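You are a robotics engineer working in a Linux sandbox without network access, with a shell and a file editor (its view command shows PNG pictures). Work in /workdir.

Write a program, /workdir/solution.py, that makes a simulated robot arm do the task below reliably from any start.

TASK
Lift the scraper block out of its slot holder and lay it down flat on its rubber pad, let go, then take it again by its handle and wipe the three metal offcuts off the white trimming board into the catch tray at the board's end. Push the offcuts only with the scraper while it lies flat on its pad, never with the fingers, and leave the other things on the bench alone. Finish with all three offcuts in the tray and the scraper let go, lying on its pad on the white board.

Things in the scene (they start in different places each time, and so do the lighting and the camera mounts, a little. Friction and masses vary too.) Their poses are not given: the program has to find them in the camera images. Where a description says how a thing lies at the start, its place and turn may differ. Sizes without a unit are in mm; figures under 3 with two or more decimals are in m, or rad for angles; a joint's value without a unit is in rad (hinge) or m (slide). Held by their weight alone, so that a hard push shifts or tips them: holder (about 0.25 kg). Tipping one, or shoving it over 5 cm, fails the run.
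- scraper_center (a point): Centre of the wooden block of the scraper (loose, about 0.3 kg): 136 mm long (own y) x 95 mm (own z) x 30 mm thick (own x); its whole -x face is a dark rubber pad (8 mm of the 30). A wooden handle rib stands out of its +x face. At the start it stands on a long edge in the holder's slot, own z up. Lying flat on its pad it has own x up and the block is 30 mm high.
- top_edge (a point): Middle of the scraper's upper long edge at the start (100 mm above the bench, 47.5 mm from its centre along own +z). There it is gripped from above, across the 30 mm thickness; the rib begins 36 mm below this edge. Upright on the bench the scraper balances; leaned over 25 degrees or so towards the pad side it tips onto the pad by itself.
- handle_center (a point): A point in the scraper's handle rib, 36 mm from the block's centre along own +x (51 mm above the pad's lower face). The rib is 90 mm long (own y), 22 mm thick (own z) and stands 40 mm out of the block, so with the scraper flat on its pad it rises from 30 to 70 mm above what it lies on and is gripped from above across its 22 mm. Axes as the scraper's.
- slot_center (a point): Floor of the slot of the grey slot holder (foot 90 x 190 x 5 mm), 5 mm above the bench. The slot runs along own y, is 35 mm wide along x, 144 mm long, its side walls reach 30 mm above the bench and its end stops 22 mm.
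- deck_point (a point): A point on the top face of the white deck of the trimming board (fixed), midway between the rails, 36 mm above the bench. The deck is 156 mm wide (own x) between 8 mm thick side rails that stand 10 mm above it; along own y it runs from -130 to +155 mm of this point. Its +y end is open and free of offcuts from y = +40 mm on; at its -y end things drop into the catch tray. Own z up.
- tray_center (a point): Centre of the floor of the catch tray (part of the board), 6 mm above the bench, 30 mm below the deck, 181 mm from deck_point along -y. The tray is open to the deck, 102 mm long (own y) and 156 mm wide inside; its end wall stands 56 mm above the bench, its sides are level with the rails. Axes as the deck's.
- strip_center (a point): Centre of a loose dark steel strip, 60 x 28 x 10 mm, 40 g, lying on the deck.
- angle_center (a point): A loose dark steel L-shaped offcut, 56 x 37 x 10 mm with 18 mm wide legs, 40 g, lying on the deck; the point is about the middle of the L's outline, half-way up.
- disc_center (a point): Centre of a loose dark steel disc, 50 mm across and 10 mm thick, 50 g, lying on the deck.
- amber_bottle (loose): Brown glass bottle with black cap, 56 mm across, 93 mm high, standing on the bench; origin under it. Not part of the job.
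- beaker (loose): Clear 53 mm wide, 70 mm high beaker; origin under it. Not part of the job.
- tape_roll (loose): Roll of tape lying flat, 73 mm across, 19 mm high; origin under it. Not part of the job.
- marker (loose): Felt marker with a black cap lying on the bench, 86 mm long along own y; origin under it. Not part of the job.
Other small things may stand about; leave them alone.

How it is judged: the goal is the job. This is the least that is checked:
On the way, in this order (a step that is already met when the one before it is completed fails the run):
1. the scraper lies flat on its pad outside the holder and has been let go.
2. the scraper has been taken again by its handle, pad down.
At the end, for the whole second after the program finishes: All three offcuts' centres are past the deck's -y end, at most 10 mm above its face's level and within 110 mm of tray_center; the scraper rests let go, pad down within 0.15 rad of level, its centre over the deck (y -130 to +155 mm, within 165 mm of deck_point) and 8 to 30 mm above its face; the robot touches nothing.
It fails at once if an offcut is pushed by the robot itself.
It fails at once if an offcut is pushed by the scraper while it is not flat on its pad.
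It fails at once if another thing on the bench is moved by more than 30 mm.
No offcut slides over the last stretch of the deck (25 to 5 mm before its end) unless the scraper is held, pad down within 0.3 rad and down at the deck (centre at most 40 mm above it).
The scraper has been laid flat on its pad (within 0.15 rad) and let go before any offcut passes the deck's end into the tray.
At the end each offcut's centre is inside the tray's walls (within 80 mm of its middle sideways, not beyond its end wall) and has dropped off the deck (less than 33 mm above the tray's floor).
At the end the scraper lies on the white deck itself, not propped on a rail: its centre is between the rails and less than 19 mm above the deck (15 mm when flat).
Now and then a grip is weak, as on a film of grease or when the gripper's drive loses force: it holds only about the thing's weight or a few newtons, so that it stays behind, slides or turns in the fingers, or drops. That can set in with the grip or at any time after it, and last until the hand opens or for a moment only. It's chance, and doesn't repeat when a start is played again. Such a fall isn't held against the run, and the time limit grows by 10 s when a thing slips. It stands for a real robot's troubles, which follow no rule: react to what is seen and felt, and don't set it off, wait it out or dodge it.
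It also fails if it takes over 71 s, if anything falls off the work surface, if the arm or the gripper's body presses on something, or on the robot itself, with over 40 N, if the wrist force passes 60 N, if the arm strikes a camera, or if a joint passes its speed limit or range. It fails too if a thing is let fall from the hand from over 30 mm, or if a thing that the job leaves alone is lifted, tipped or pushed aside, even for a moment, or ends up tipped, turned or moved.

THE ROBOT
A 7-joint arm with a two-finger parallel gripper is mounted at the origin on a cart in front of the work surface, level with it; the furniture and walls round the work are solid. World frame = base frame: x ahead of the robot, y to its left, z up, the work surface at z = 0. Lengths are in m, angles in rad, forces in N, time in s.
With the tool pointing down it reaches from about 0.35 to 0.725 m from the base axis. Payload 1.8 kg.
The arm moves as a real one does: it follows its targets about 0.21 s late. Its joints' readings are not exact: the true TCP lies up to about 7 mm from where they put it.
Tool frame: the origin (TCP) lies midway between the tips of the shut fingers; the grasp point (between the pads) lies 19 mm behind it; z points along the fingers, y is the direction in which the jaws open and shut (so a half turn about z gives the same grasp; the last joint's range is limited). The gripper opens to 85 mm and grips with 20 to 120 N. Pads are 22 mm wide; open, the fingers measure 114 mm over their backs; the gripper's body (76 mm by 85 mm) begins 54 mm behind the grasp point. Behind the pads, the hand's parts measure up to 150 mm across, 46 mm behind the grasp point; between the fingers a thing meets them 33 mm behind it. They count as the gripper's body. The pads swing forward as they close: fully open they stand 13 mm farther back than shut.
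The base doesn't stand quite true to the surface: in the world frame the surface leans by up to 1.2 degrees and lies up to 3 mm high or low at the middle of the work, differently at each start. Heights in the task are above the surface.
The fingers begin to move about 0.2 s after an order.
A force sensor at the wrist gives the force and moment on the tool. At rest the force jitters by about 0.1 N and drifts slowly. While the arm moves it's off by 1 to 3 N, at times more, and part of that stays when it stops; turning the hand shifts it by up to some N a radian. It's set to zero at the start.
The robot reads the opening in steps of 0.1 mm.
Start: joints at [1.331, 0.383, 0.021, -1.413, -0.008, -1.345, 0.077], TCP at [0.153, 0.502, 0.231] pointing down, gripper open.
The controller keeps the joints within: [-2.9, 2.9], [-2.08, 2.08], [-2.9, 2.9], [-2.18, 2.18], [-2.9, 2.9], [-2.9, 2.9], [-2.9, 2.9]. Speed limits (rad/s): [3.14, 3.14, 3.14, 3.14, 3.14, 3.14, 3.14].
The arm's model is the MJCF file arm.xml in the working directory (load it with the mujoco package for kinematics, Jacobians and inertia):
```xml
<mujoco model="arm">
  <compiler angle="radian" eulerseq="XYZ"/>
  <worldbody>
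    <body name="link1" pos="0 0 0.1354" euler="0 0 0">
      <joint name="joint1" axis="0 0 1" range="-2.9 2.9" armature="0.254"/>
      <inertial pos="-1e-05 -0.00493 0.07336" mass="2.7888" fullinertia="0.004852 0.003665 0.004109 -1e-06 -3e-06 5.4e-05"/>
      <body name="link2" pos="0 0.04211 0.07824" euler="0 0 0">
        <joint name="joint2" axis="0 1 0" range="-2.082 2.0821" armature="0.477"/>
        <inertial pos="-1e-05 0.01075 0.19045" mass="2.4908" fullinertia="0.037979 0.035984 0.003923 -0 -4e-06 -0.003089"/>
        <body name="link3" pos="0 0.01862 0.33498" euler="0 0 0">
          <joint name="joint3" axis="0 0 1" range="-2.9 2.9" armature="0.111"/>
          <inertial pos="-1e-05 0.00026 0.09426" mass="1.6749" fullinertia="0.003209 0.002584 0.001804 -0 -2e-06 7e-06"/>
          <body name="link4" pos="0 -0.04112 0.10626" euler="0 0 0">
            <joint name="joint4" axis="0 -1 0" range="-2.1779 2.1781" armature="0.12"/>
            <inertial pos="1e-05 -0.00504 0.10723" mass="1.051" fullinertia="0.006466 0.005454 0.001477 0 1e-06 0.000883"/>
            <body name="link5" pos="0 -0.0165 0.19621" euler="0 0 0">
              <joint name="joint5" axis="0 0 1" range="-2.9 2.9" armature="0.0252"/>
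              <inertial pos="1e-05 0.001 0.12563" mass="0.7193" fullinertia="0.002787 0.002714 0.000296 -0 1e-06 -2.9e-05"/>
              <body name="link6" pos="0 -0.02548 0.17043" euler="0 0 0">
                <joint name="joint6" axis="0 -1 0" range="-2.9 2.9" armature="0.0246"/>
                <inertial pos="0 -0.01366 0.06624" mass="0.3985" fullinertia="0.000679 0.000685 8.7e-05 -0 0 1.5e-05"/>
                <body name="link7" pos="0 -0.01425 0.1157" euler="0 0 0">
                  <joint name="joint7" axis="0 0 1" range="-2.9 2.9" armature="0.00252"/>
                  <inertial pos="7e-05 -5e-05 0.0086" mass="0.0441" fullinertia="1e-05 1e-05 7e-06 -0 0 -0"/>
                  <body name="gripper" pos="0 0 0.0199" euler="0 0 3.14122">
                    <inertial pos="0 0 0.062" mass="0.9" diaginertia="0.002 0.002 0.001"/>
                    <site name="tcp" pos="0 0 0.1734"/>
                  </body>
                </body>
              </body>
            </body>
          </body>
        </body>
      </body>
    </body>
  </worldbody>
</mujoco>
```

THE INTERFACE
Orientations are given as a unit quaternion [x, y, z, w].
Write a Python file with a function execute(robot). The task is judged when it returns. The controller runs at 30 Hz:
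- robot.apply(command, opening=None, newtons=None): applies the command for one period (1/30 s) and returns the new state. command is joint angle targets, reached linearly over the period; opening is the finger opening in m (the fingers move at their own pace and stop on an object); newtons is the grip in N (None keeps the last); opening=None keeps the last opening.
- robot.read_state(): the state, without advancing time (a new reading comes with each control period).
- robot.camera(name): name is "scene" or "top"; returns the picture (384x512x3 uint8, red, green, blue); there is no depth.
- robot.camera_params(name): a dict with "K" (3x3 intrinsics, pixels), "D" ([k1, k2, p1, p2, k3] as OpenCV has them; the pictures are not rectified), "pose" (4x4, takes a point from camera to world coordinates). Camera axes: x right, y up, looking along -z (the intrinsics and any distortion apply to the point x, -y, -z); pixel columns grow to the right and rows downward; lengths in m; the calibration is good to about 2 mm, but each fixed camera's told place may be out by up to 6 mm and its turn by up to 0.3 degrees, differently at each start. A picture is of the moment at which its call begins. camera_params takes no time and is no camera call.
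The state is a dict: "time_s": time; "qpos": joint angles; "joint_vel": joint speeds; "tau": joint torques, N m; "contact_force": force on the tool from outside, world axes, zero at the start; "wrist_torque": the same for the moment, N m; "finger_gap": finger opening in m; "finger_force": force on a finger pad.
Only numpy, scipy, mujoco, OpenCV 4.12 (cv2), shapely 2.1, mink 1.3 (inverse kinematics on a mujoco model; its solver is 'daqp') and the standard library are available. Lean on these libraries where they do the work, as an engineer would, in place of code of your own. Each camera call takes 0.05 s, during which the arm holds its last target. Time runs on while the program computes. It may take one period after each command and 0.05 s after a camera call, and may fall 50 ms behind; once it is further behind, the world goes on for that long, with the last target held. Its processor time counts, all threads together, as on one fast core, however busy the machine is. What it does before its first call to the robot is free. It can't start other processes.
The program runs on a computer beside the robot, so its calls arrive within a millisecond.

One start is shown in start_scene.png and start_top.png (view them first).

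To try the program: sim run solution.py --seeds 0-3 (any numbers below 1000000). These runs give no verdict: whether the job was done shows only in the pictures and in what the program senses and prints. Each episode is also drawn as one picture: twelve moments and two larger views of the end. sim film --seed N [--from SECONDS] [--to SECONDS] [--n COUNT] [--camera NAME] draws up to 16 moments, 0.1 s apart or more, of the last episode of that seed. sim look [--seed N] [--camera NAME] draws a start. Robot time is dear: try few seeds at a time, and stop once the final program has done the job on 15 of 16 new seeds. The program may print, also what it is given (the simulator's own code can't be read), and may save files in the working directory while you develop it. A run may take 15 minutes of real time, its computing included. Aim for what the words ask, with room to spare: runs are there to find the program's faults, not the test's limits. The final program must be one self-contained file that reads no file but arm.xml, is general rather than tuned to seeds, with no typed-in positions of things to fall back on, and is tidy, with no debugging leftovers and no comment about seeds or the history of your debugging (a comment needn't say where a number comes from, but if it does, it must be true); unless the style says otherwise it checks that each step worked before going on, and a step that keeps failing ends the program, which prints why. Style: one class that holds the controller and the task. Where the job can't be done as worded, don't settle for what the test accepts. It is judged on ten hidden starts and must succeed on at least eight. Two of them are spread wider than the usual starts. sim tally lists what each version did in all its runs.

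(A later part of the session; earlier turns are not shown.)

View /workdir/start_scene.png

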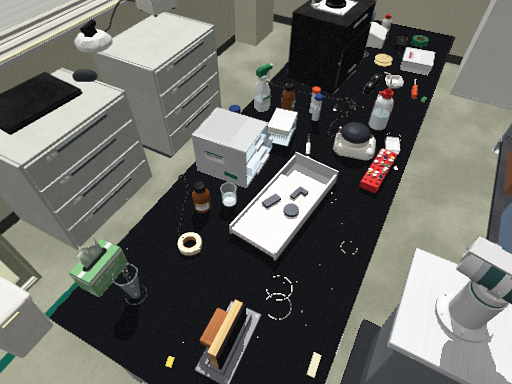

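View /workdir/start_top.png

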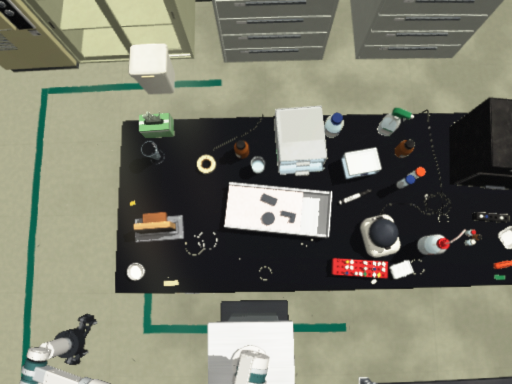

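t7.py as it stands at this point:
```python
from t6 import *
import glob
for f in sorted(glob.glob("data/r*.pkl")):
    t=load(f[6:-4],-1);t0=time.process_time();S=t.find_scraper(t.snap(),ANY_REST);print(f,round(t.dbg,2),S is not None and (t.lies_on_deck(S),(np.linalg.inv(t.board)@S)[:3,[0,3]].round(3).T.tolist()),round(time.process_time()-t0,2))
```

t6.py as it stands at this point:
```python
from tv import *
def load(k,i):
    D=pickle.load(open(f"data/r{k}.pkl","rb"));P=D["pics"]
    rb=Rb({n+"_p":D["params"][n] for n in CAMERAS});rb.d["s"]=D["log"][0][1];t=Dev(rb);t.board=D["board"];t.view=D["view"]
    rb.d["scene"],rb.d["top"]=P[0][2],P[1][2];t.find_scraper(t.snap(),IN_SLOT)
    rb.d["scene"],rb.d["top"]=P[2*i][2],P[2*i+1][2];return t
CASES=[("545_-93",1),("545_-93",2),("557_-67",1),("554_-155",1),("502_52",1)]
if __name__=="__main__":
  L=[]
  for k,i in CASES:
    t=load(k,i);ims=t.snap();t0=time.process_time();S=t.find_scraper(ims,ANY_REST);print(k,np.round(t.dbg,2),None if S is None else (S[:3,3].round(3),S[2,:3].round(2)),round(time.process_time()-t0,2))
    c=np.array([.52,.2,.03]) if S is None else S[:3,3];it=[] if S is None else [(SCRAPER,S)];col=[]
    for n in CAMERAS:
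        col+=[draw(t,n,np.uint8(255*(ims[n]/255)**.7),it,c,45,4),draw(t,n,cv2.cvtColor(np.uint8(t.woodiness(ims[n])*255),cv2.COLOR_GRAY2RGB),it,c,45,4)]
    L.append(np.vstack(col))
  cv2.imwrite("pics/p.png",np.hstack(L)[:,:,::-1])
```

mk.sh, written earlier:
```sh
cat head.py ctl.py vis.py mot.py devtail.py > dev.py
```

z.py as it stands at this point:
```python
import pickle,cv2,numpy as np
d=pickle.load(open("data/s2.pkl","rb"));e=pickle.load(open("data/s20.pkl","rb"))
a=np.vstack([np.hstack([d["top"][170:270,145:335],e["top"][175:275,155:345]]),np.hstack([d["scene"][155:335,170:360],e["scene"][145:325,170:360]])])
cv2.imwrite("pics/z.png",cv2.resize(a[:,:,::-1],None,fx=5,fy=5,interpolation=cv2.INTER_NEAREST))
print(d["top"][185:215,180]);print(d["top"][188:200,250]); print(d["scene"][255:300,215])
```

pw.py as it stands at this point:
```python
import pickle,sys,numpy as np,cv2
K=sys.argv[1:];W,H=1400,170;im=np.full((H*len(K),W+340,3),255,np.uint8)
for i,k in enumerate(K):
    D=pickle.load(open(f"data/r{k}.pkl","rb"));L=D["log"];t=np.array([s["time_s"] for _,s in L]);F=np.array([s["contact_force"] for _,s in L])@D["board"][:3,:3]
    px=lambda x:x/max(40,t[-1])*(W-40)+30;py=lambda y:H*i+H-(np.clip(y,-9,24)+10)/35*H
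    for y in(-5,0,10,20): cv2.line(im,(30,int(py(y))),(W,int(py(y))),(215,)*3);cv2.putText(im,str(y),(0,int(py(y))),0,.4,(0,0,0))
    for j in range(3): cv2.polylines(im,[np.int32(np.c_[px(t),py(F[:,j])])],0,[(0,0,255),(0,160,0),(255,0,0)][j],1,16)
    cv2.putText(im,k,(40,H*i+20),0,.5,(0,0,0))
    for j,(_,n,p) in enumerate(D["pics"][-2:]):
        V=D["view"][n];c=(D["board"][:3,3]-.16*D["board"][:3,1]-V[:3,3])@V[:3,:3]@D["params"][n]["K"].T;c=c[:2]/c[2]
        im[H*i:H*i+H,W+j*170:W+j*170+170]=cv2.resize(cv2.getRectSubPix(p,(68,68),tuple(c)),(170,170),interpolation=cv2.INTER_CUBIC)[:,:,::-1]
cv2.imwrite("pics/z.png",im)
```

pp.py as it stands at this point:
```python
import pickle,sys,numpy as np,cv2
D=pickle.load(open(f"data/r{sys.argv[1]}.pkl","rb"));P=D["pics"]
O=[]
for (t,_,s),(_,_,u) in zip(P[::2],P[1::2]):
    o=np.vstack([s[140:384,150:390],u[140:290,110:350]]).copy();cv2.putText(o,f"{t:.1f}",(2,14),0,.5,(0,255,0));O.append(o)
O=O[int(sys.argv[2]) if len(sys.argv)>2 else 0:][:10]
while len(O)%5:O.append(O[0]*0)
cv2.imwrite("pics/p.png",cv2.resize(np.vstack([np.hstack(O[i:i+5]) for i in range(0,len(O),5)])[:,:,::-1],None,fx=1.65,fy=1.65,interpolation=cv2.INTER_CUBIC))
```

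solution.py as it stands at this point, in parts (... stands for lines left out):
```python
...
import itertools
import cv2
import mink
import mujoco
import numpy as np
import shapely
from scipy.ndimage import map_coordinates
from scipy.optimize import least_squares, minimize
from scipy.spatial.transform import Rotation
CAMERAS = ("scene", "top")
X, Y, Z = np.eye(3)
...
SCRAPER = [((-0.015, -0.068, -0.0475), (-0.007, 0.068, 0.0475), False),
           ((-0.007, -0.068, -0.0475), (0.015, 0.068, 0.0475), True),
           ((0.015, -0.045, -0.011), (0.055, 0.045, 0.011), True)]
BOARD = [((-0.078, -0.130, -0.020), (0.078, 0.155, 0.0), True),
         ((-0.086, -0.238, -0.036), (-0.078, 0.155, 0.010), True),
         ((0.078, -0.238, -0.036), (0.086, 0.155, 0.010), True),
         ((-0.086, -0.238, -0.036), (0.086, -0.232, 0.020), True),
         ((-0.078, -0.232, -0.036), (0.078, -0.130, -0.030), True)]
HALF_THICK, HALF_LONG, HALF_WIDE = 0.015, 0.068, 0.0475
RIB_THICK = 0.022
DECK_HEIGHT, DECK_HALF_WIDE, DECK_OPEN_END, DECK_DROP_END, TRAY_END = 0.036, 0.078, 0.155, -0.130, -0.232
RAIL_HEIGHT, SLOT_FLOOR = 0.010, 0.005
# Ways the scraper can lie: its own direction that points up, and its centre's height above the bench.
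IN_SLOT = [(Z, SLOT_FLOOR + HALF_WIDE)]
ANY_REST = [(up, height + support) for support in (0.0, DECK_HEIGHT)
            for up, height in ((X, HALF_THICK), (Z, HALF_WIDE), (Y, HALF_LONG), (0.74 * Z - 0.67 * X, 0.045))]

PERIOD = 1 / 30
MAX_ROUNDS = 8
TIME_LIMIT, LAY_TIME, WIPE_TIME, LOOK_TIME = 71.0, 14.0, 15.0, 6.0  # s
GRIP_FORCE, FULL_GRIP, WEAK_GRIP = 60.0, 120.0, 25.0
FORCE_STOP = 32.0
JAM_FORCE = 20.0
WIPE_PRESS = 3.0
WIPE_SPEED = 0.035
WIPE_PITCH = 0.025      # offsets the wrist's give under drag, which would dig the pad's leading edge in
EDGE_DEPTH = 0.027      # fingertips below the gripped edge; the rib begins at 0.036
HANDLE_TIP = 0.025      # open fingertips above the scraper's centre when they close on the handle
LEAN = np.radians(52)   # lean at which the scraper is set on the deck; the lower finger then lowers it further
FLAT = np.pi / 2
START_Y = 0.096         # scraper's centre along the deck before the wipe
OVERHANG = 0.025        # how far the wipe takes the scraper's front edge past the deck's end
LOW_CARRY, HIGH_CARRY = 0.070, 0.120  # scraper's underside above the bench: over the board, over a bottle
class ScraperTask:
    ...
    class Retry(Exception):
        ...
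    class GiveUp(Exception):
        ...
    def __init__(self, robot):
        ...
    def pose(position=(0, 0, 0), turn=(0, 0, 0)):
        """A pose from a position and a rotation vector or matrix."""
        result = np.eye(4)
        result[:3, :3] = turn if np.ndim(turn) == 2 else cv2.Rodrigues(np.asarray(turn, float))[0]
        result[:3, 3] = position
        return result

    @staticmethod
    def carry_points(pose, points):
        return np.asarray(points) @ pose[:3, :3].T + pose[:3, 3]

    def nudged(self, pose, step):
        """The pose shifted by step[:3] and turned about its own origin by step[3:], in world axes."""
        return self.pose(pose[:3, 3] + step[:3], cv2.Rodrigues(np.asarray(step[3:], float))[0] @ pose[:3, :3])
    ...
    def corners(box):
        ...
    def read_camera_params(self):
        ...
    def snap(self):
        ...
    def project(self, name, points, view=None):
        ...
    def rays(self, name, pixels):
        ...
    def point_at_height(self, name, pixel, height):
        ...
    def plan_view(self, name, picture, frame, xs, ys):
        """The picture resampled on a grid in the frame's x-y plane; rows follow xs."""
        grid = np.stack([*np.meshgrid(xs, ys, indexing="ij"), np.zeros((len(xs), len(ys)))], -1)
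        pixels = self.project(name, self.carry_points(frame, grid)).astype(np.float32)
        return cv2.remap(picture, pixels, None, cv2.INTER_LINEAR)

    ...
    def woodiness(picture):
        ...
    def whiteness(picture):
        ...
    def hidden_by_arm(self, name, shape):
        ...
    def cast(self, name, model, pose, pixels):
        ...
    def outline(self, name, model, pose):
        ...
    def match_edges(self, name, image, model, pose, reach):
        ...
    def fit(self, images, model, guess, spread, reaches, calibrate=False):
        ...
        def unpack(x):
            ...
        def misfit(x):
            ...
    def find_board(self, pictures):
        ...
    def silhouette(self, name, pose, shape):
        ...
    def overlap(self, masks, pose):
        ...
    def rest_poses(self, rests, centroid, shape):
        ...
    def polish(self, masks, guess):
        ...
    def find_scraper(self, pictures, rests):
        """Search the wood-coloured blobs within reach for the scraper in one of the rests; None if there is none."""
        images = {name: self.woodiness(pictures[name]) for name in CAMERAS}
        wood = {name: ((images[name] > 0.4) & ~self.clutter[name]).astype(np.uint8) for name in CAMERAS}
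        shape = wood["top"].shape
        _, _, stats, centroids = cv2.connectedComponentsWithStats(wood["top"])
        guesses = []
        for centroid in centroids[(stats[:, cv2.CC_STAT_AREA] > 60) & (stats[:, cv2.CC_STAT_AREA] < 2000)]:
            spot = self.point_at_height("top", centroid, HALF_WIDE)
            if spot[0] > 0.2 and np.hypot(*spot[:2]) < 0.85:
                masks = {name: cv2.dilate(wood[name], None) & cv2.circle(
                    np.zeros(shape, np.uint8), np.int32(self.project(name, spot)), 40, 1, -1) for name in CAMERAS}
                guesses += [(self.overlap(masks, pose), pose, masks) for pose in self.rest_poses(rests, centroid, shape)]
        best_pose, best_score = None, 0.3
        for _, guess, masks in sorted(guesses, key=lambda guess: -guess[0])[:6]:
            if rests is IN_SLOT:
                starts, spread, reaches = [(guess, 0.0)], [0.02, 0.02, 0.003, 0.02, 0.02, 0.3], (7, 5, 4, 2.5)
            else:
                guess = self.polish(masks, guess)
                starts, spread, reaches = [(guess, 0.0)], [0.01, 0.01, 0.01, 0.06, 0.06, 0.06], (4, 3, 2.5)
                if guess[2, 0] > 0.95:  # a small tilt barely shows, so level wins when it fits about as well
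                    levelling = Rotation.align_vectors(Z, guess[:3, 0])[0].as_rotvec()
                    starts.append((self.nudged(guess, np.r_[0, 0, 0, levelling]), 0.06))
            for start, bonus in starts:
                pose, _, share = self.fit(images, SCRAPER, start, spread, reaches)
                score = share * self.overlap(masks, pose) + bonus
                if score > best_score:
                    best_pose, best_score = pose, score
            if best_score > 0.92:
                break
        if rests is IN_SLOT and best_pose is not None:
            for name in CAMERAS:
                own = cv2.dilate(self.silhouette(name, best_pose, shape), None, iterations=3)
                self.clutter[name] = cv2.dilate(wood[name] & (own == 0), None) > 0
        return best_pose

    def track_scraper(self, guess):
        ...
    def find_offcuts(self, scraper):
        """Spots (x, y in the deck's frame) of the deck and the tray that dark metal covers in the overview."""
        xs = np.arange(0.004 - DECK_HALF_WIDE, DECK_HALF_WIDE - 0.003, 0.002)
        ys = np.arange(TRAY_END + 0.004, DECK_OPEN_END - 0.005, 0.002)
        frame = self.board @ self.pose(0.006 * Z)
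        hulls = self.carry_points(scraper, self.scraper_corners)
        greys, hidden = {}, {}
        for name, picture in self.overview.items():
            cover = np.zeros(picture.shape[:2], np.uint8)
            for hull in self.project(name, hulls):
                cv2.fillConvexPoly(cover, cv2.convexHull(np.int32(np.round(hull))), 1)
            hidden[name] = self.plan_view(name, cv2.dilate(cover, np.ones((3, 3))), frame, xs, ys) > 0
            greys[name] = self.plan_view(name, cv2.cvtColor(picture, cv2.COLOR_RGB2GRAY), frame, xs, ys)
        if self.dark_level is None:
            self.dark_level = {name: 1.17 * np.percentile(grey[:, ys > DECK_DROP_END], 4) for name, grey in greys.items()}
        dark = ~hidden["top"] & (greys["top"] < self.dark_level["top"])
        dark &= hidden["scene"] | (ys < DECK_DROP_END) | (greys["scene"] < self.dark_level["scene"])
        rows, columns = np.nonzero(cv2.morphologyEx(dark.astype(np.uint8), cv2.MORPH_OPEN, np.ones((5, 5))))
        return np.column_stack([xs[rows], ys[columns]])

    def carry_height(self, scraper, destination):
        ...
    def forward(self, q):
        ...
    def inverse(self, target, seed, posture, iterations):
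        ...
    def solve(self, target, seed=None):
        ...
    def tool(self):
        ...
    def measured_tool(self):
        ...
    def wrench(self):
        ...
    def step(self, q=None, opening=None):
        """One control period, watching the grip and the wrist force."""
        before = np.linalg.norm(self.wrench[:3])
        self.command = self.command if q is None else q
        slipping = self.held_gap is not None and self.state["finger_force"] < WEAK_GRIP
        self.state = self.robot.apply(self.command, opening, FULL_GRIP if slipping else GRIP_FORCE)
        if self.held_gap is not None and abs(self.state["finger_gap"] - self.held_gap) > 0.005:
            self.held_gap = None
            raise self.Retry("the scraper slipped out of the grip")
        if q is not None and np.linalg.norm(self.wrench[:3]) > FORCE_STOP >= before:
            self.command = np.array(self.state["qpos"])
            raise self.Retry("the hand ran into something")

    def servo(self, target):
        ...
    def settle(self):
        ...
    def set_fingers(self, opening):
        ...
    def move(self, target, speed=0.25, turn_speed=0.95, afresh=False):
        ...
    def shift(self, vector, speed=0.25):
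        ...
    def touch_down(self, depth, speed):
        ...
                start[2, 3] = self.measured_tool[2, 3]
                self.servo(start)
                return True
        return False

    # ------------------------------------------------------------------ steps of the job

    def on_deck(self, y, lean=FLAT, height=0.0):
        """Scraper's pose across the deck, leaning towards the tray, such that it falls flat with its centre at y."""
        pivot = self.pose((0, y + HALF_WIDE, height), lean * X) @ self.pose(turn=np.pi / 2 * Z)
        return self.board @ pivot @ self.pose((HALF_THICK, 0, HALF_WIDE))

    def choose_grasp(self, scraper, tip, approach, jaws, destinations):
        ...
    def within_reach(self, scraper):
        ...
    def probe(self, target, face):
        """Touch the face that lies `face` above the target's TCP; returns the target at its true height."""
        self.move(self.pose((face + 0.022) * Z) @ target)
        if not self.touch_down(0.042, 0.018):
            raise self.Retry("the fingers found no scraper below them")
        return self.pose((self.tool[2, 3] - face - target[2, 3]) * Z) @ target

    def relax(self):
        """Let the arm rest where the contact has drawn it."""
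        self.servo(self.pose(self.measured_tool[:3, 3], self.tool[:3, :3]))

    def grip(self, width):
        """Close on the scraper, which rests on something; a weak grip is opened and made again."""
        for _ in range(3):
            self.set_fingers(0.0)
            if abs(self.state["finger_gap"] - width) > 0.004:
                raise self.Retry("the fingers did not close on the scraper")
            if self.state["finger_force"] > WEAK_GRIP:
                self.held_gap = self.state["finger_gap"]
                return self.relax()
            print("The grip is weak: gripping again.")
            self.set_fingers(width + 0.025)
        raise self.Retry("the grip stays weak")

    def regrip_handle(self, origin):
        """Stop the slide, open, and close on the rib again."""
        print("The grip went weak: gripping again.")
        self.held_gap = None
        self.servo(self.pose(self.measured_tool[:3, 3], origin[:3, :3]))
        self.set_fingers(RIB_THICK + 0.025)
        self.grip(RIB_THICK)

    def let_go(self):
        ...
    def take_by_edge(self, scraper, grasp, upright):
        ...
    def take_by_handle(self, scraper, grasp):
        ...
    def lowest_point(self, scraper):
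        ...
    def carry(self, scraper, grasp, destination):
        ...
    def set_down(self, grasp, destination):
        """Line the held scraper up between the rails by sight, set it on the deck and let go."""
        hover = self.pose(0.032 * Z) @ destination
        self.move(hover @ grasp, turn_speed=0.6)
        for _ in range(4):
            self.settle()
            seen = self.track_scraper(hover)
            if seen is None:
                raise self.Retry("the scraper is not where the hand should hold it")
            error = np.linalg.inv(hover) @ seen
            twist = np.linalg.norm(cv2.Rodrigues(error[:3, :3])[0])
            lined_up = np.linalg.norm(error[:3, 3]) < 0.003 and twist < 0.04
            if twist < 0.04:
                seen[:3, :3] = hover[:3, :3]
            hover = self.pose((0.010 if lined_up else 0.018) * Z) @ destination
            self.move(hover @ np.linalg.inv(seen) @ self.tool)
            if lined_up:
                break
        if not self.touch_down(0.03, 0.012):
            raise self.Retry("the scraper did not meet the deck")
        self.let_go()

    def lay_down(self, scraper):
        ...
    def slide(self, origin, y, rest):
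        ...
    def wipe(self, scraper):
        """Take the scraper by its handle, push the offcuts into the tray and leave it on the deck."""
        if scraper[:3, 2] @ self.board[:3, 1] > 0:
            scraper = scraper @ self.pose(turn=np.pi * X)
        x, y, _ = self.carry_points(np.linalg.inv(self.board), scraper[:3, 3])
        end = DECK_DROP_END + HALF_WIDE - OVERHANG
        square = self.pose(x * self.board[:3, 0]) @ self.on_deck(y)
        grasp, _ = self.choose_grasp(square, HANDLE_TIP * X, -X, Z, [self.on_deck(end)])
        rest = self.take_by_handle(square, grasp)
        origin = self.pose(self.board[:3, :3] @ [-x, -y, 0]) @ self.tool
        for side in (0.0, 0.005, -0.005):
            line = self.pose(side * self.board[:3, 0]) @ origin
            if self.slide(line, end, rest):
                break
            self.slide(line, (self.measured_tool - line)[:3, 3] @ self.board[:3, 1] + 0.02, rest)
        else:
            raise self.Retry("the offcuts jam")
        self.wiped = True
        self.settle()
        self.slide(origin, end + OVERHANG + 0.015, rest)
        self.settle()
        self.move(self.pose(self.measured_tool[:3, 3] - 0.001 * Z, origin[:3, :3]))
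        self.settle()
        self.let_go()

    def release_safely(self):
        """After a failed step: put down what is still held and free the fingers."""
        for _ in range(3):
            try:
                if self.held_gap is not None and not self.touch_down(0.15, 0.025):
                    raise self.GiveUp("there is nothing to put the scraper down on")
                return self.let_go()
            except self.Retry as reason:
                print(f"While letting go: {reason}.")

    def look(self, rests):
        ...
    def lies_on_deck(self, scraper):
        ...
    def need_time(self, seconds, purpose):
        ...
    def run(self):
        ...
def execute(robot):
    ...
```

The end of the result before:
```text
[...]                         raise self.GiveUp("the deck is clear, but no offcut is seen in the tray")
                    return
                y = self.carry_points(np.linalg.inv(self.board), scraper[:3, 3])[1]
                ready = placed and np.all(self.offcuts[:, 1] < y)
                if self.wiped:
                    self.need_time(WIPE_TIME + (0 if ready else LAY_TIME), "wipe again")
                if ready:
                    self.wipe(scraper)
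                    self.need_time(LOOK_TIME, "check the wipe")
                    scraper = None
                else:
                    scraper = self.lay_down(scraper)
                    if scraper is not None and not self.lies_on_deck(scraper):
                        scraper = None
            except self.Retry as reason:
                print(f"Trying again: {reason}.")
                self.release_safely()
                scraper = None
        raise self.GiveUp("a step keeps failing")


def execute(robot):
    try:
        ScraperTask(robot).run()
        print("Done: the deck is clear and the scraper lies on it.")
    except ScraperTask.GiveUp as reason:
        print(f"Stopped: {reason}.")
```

```bash
cd /workdir; python - <<'E'
s=open("mot.py").read()
s=s.replace('''        if scraper[:3, 2] @ self.board[:3, 1] > 0:
            scraper = scraper @ self.pose(turn=np.pi * X)
''','').replace("lean=FLAT, height=0.0","lean=FLAT").replace("y + HALF_WIDE, height)","y + HALF_WIDE, 0)")
s=s.replace('abs(self.state["finger_gap"] - self.held_gap) > 0.005','self.state["finger_gap"] < self.held_gap - 0.005')
s=s.replace('''    def relax(self):
        """Let the arm rest where the contact has drawn it."""
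        self.servo(self.pose(self.measured_tool[:3, 3], self.tool[:3, :3]))
''','''    def relax(self, turn):
        """Let the arm rest where the contact has drawn it, with the given orientation."""
        self.servo(self.pose(self.measured_tool[:3, 3], turn))
''').replace("                return self.relax()","                self.relax(self.tool[:3, :3])\n                return").replace("        self.servo(self.pose(self.measured_tool[:3, 3], origin[:3, :3]))","        self.relax(origin[:3, :3])")
s=s.replace("                return self.let_go()","                self.let_go()\n                return")
s=s.replace("carry_points","transform")
open("mot.py","w").write(s)
s=open("vis.py").read().replace("carry_points","transform")
s=s.replace("                guesses += [(self.overlap(masks, pose), pose, masks) for pose in self.rest_poses(rests, centroid, shape)]","                poses = self.rest_poses(rests, centroid, shape)\n                guesses += [(self.overlap(masks, pose), pose, masks) for pose in poses]")
s=s.replace("4) for name, grey in greys.items()}","4)\n                               for name, grey in greys.items()}")
s=s.replace("        if rests is IN_SLOT and best_pose is not None:\n","        if rests is IN_SLOT and best_pose is not None:  # whatever else looks like wood is ignored from now on\n")
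s=s.replace('''cover in the overview."""''','''cover in the overview."""''')
s=s.replace("        if self.dark_level is None:\n","        if self.dark_level is None:  # at the first look, the darkest few per cent of the deck are the offcuts\n")
open("vis.py","w").write(s)
s=open("ctl.py").read()
a=s.index("# Ways the");b=s.index("PERIOD =")
s='''
# Rests, the ways the scraper can lie: its own direction that points up, and its centre's height above the bench.
IN_SLOT = [(Z, SLOT_FLOOR + HALF_WIDE)]
ON_BENCH = [(X, HALF_THICK), (Z, HALF_WIDE), (Y, HALF_LONG),
            (0.74 * Z - 0.67 * X, 0.045),                                # leaning on its handle
            (0.94 * X + 0.34 * Z, 0.030), (0.96 * X + 0.28 * Y, 0.033)]  # pad down, one edge propped up
ANY_REST = ON_BENCH + [(up, height + DECK_HEIGHT) for up, height in ON_BENCH]

'''+s[b:]
open("ctl.py","w").write(s)
E
sh mk.sh; python t7.py | grep -vc True_; python - <<'E'
from t6 import *
for i in (1,2,3):
    t=load("559_19",i);print(t.find_scraper(t.snap(),ANY_REST)[2].round(2),t.dbg)
E
awk 'length>120' solution.py; cat > ends.py <<'E'
import sys,glob,cv2,numpy as np,re
F=re.findall(r"seed (\d+) drawn, picture: (\S+)",open("out.txt").read());O=[]
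for s,f in F:
    im=cv2.imread(f);o=np.hstack([im[675+150:675+350,130:430],im[675+130:675+430,600+150:600+450][:200+100][0:300][:300]][:1]);p=im[675+120:675+420,600+170:600+470]
    o=np.vstack([o,p]).copy();cv2.putText(o,s,(3,18),0,.6,(0,255,0),2);O.append(o)
while len(O)%4:O.append(O[0]*0)
cv2.imwrite("pics/z.png",cv2.resize(np.vstack([np.hstack(O[i:i+4]) for i in range(0,len(O),4)]),None,fx=1.5,fy=1.5,interpolation=cv2.INTER_CUBIC))
E
sim run solution.py --seeds 1000-1007 > out.txt; grep -v "printed\|drawn" out.txt | sed 's/peaks (.*limit)//'; python ends.py
```

View /workdir/pics/z.png

```text
2
[0.95 0.05 0.31 0.04] 0.9605159252434852
[0.94 0.05 0.33 0.04] 0.9559633027522936
[0.94 0.05 0.35 0.04] 0.9636752512062087
seed 1000: ran (40.01 s, 0.94 s of it while the program computed)
  : {'wrist_N': 8.9, 'joint_speed': 0.45}
    Done: the deck is clear and the scraper lies on it.
seed 1001: ran (38.53 s, 0.9 s of it while the program computed)
  : {'wrist_N': 8.57, 'joint_speed': 0.45}
    Done: the deck is clear and the scraper lies on it.
seed 1002: ran (39.52 s, 0.92 s of it while the program computed)
  : {'wrist_N': 10.98, 'joint_speed': 0.46}
    Done: the deck is clear and the scraper lies on it.
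seed 1003: ran (36.95 s, 0.82 s of it while the program computed)
  : {'wrist_N': 9.62, 'joint_speed': 0.45}
    Done: the deck is clear and the scraper lies on it.
seed 1004: ran (37.44 s, 0.88 s of it while the program computed)
  : {'wrist_N': 7.93, 'joint_speed': 0.44}
    Done: the deck is clear and the scraper lies on it.
seed 1005: ran (38.33 s, 0.79 s of it while the program computed)
  : {'wrist_N': 9.8, 'joint_speed': 0.47}
    Done: the deck is clear and the scraper lies on it.
seed 1006: ran (37.96 s, 0.86 s of it while the program computed)
  : {'wrist_N': 9.08, 'joint_speed': 0.44}
    Done: the deck is clear and the scraper lies on it.
seed 1007: ran (37.68 s, 0.88 s of it while the program computed)
  : {'wrist_N': 7.87, 'joint_speed': 0.46}
    Done: the deck is clear and the scraper lies on it.
8 run
```

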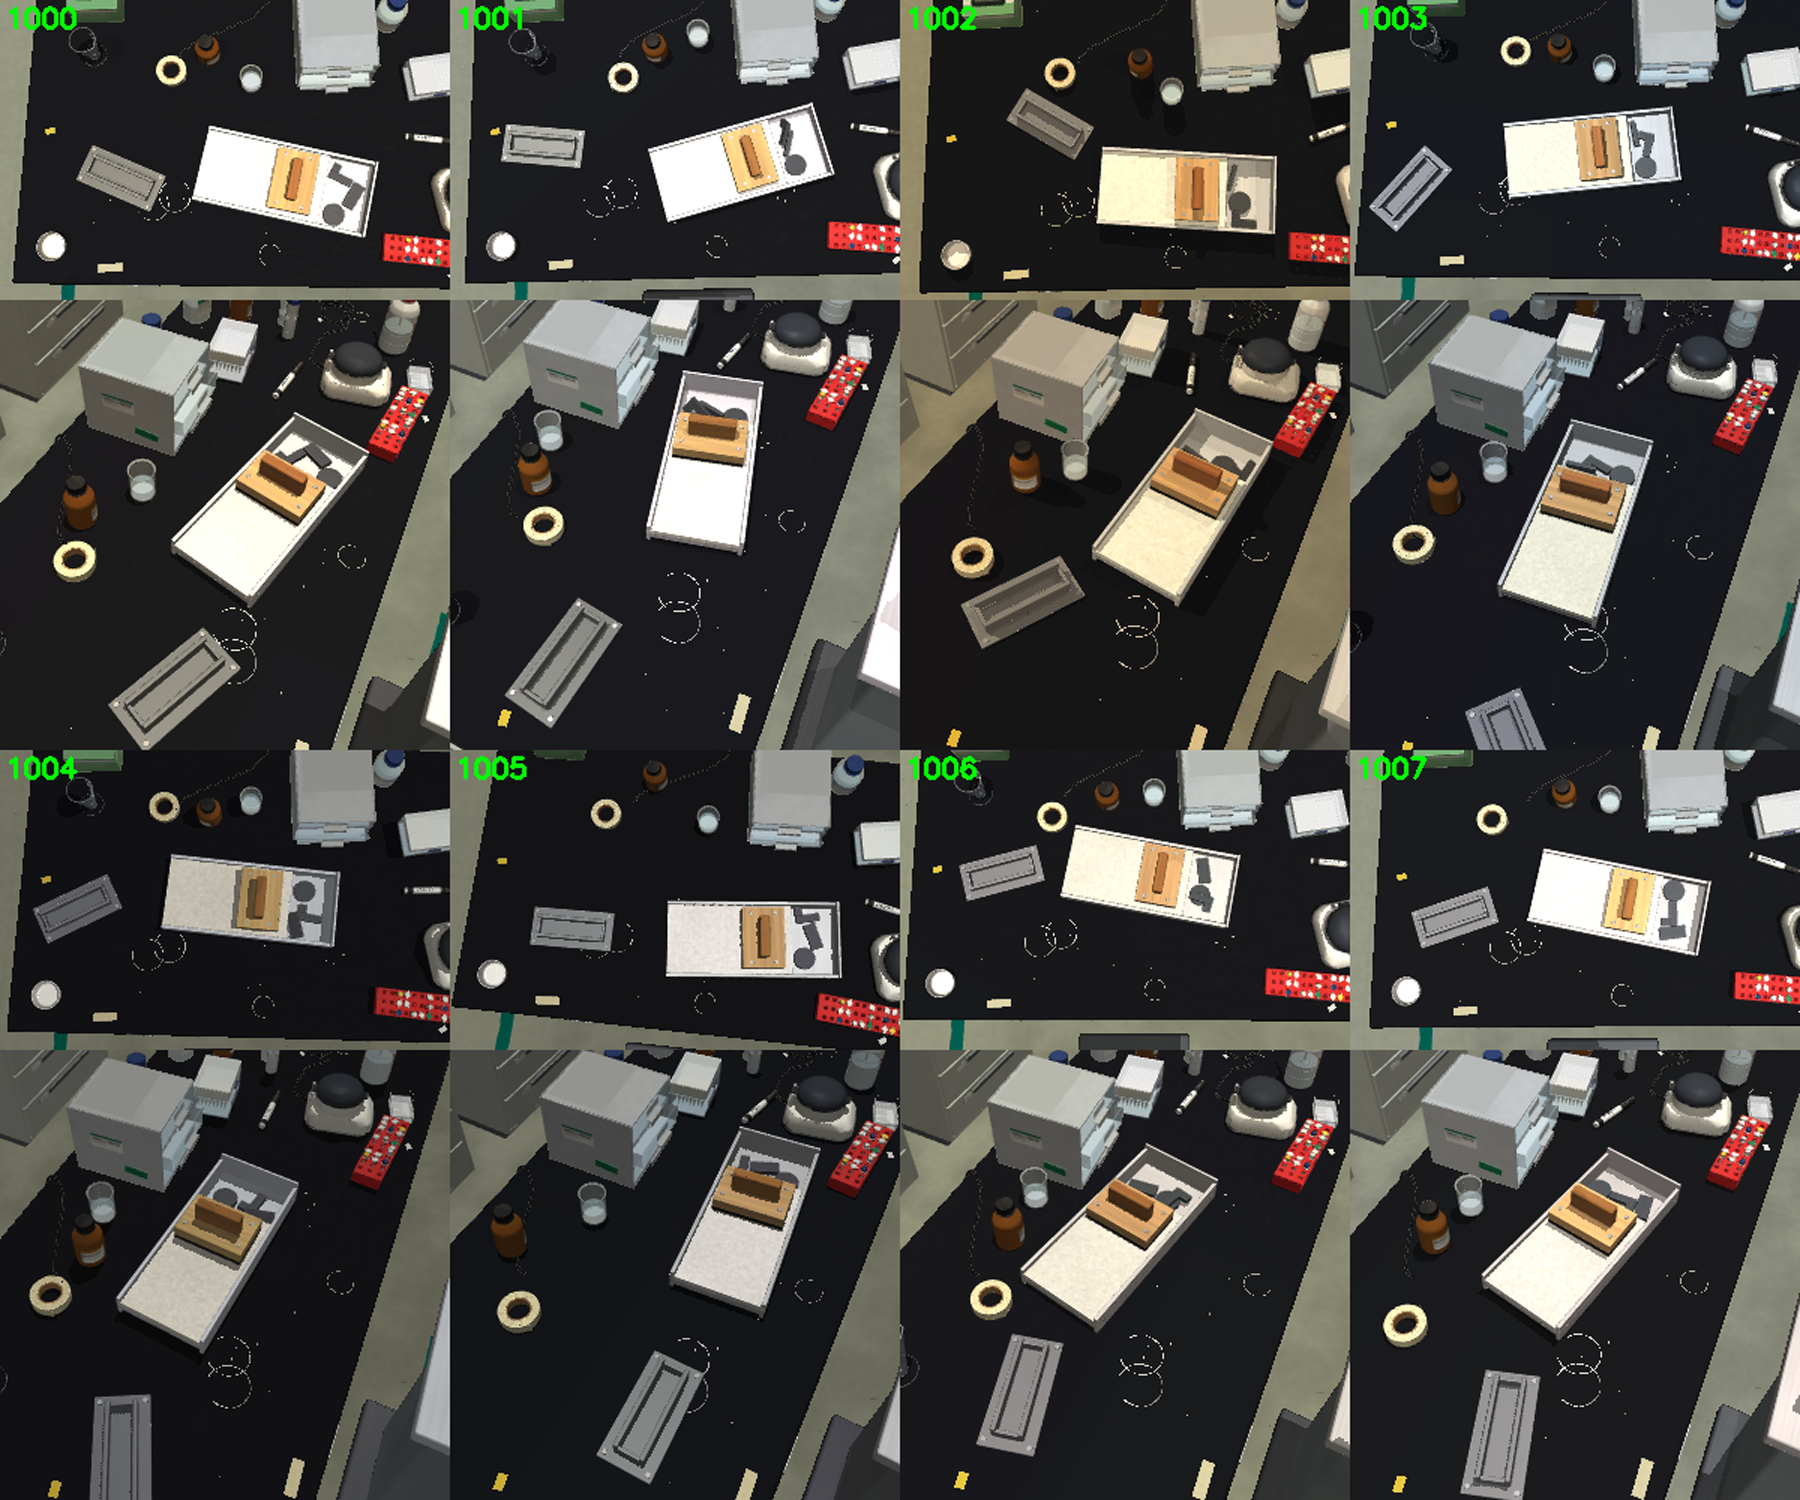

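```bash
cd /workdir; cat > df.py <<'E'
import pickle,cv2,numpy as np
O=[]
for k,j in(("598_-103",None),("621_13",-1),("514_-96",-1),("504_50",-1),("541_-26",-1),("565_-54",-1),("566_16",-1),("555_-123",-1)):
    D=pickle.load(open(f"data/r{k}.pkl","rb"));P=D["pics"]
    if j is None: j=[i//2 for i,p in enumerate(P) if 30<p[0]<31.5][0]
    a=P[0][2].max(2);b=P[2*j][2].max(2);O.append(np.dstack([a,a,b])[120:384,130:400])
cv2.imwrite("pics/p.png",cv2.resize(np.vstack([np.hstack(O[:4]),np.hstack(O[4:])]),None,fx=1.8,fy=1.8,interpolation=cv2.INTER_CUBIC))
E
python df.py; sim run solution.py --seeds 1008-1015 > out.txt; grep -v "printed\|drawn" out.txt | sed 's/peaks (.*limit)//'; python ends.py
```

View /workdir/pics/p.png

View /workdir/pics/z.png

```text
seed 1008: ran (37.66 s, 0.89 s of it while the program computed)
  : {'wrist_N': 13.95, 'joint_speed': 0.46}
    Done: the deck is clear and the scraper lies on it.
seed 1009: ran (39.33 s, 0.87 s of it while the program computed)
  : {'wrist_N': 7.73, 'joint_speed': 0.45}
    Done: the deck is clear and the scraper lies on it.
seed 1010: ran (38.63 s, 0.87 s of it while the program computed)
  : {'wrist_N': 15.5, 'joint_speed': 0.45}
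    The grip went weak: gripping again.
    Done: the deck is clear and the scraper lies on it.
seed 1011: ran (38.26 s, 0.89 s of it while the program computed)
  : {'wrist_N': 7.04, 'joint_speed': 0.44}
    Done: the deck is clear and the scraper lies on it.
seed 1012: ran (38.65 s, 0.92 s of it while the program computed)
  : {'wrist_N': 9.25, 'joint_speed': 0.46}
    Done: the deck is clear and the scraper lies on it.
seed 1013: ran (39.45 s, 1.18 s of it while the program computed)
  : {'wrist_N': 10.33, 'joint_speed': 0.44}
    The grip went weak: gripping again.
    Done: the deck is clear and the scraper lies on it.
seed 1014: ran (38.09 s, 0.82 s of it while the program computed)
  : {'wrist_N': 12.21, 'joint_speed': 0.46}
    Done: the deck is clear and the scraper lies on it.
seed 1015: ran (39.47 s, 1.0 s of it while the program computed)
  : {'wrist_N': 8.89, 'joint_speed': 0.45}
    Done: the deck is clear and the scraper lies on it.
8 run
```

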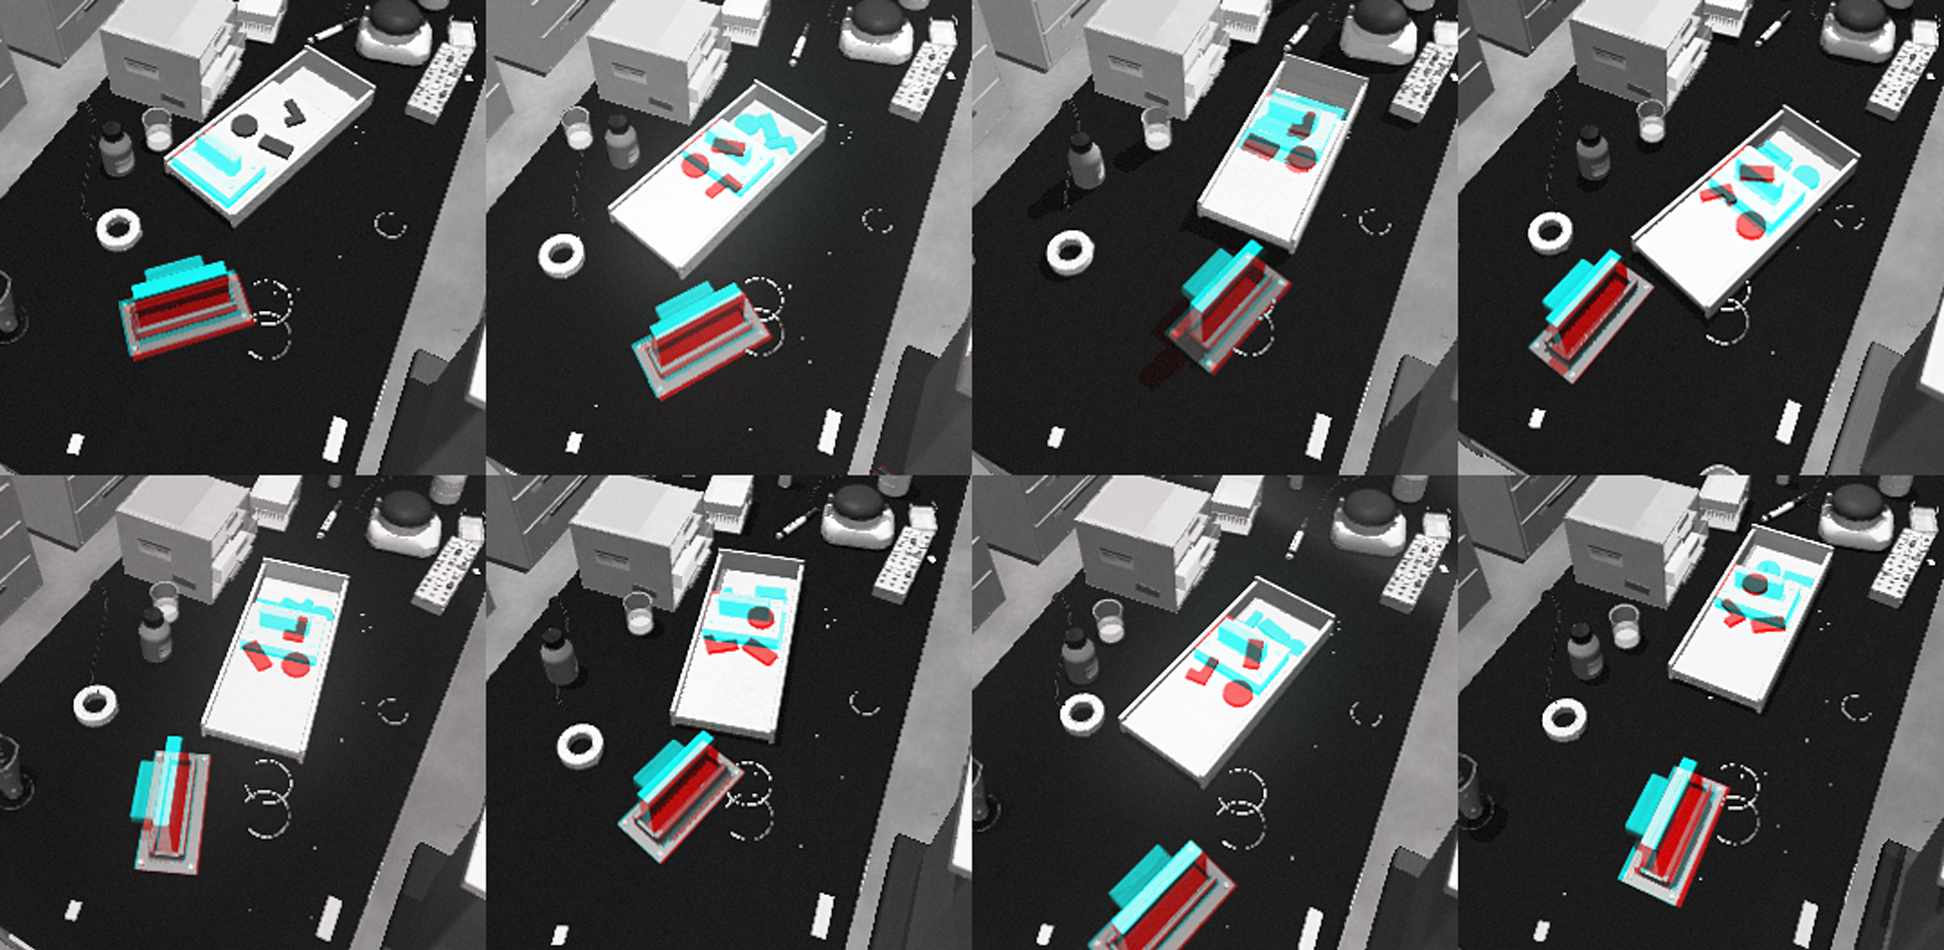

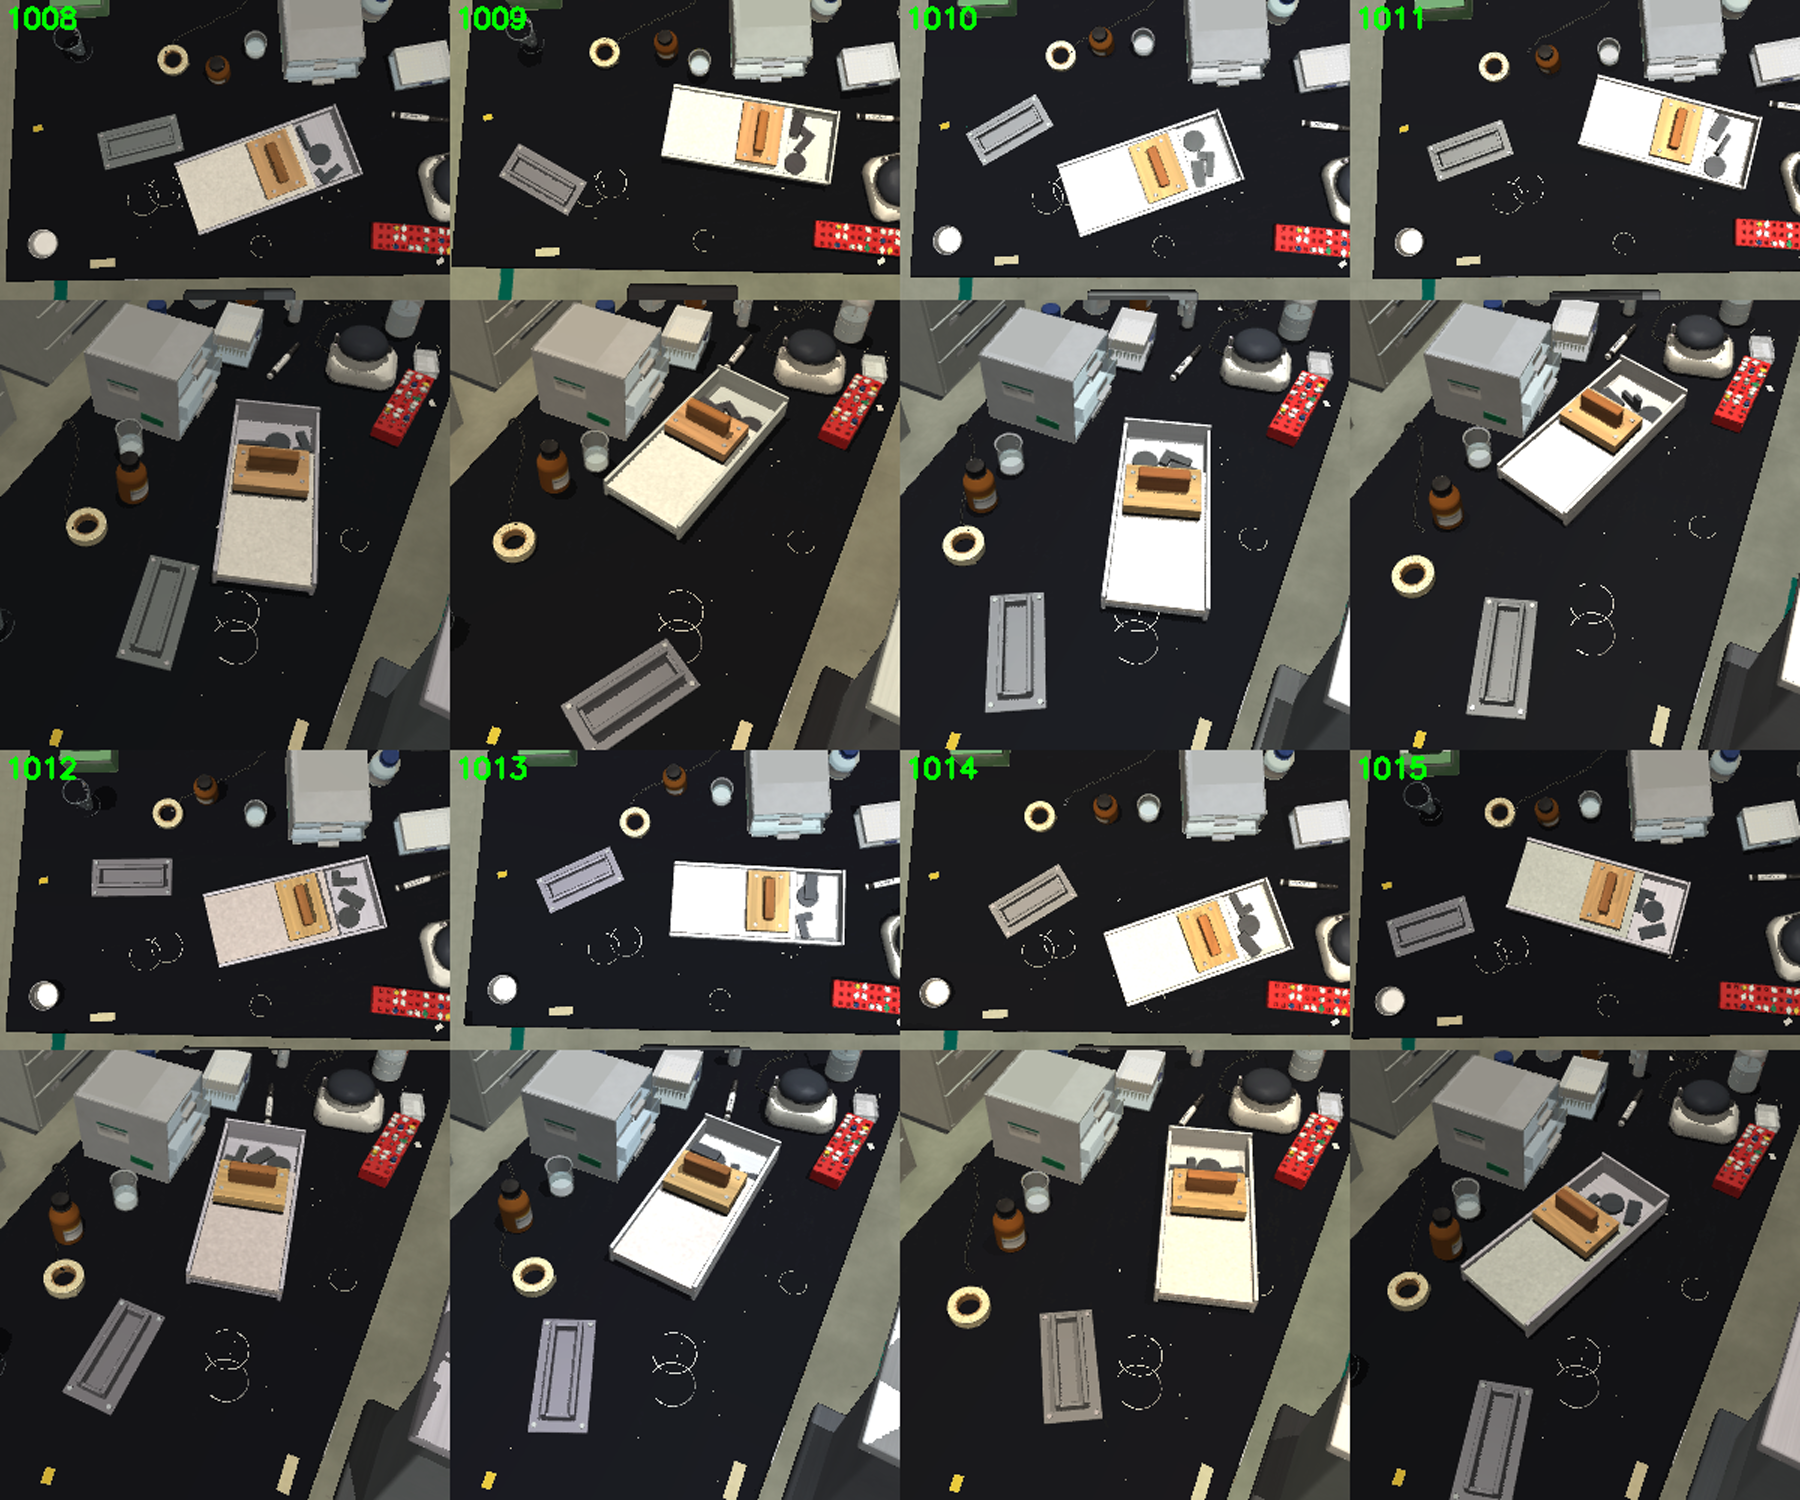

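```bash
cd /workdir; sim tally solution.py | tail -8; grep -n -i "seed\b\|dbg\|note\|pickle\|open(" solution.py; grep -n "^class\|^def" solution.py; wc -l solution.py; mkdir -p dev_files; for f in *.py *.sh out.txt; do [ $f != solution.py ] && mv $f dev_files/; done; mv data dev_files/; rm -rf __pycache__; ls
```

```text
version 10, inj.py: 1 runs, on seeds 14; peak wrist force 10 N, highest fall 8 mm, largest shift of a thing to be left alone 4 mm
version 11, inj.py: 1 runs, on seeds 15; peak wrist force 11 N, highest fall 6 mm, largest shift of a thing to be left alone 7 mm
version 12, inj.py: 2 runs, on seeds 16-17; peak wrist force 8 N, highest fall 28 mm, largest shift of a thing to be left alone 11 mm
version 13, dev.py: 4 runs, on seeds 18-21; peak wrist force 14 N, highest fall 6 mm, largest shift of a thing to be left alone 9 mm
version 14, inj.py: 2 runs, on seeds 17,22; peak wrist force 10 N, highest fall 32 mm, largest shift of a thing to be left alone 11 mm
version 15, inj.py: 2 runs, on seeds 14,23; peak wrist force 10 N, highest fall 23 mm, largest shift of a thing to be left alone 15 mm
version 16, inj.py: 1 runs, on seeds 24; peak wrist force 11 N, highest fall 6 mm, largest shift of a thing to be left alone 8 mm
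version 17, solution.py as it stands: 16 runs, on seeds 1000-1015; peak wrist force 16 N, highest fall 8 mm, largest shift of a thing to be left alone 18 mm
417:    def inverse(self, target, seed, posture, iterations):
418:        self.arm.update(seed)
428:    def solve(self, target, seed=None):
431:        Without a seed, the search starts from the elbow-up posture that faces the target.
433:        seeds = [seed]
434:        if seed is None:
59:class ScraperTask:
804:def execute(robot):
809 solution.py
arm.xml
dev_files
pics
solution.py
start_scene.png
start_top.png
```

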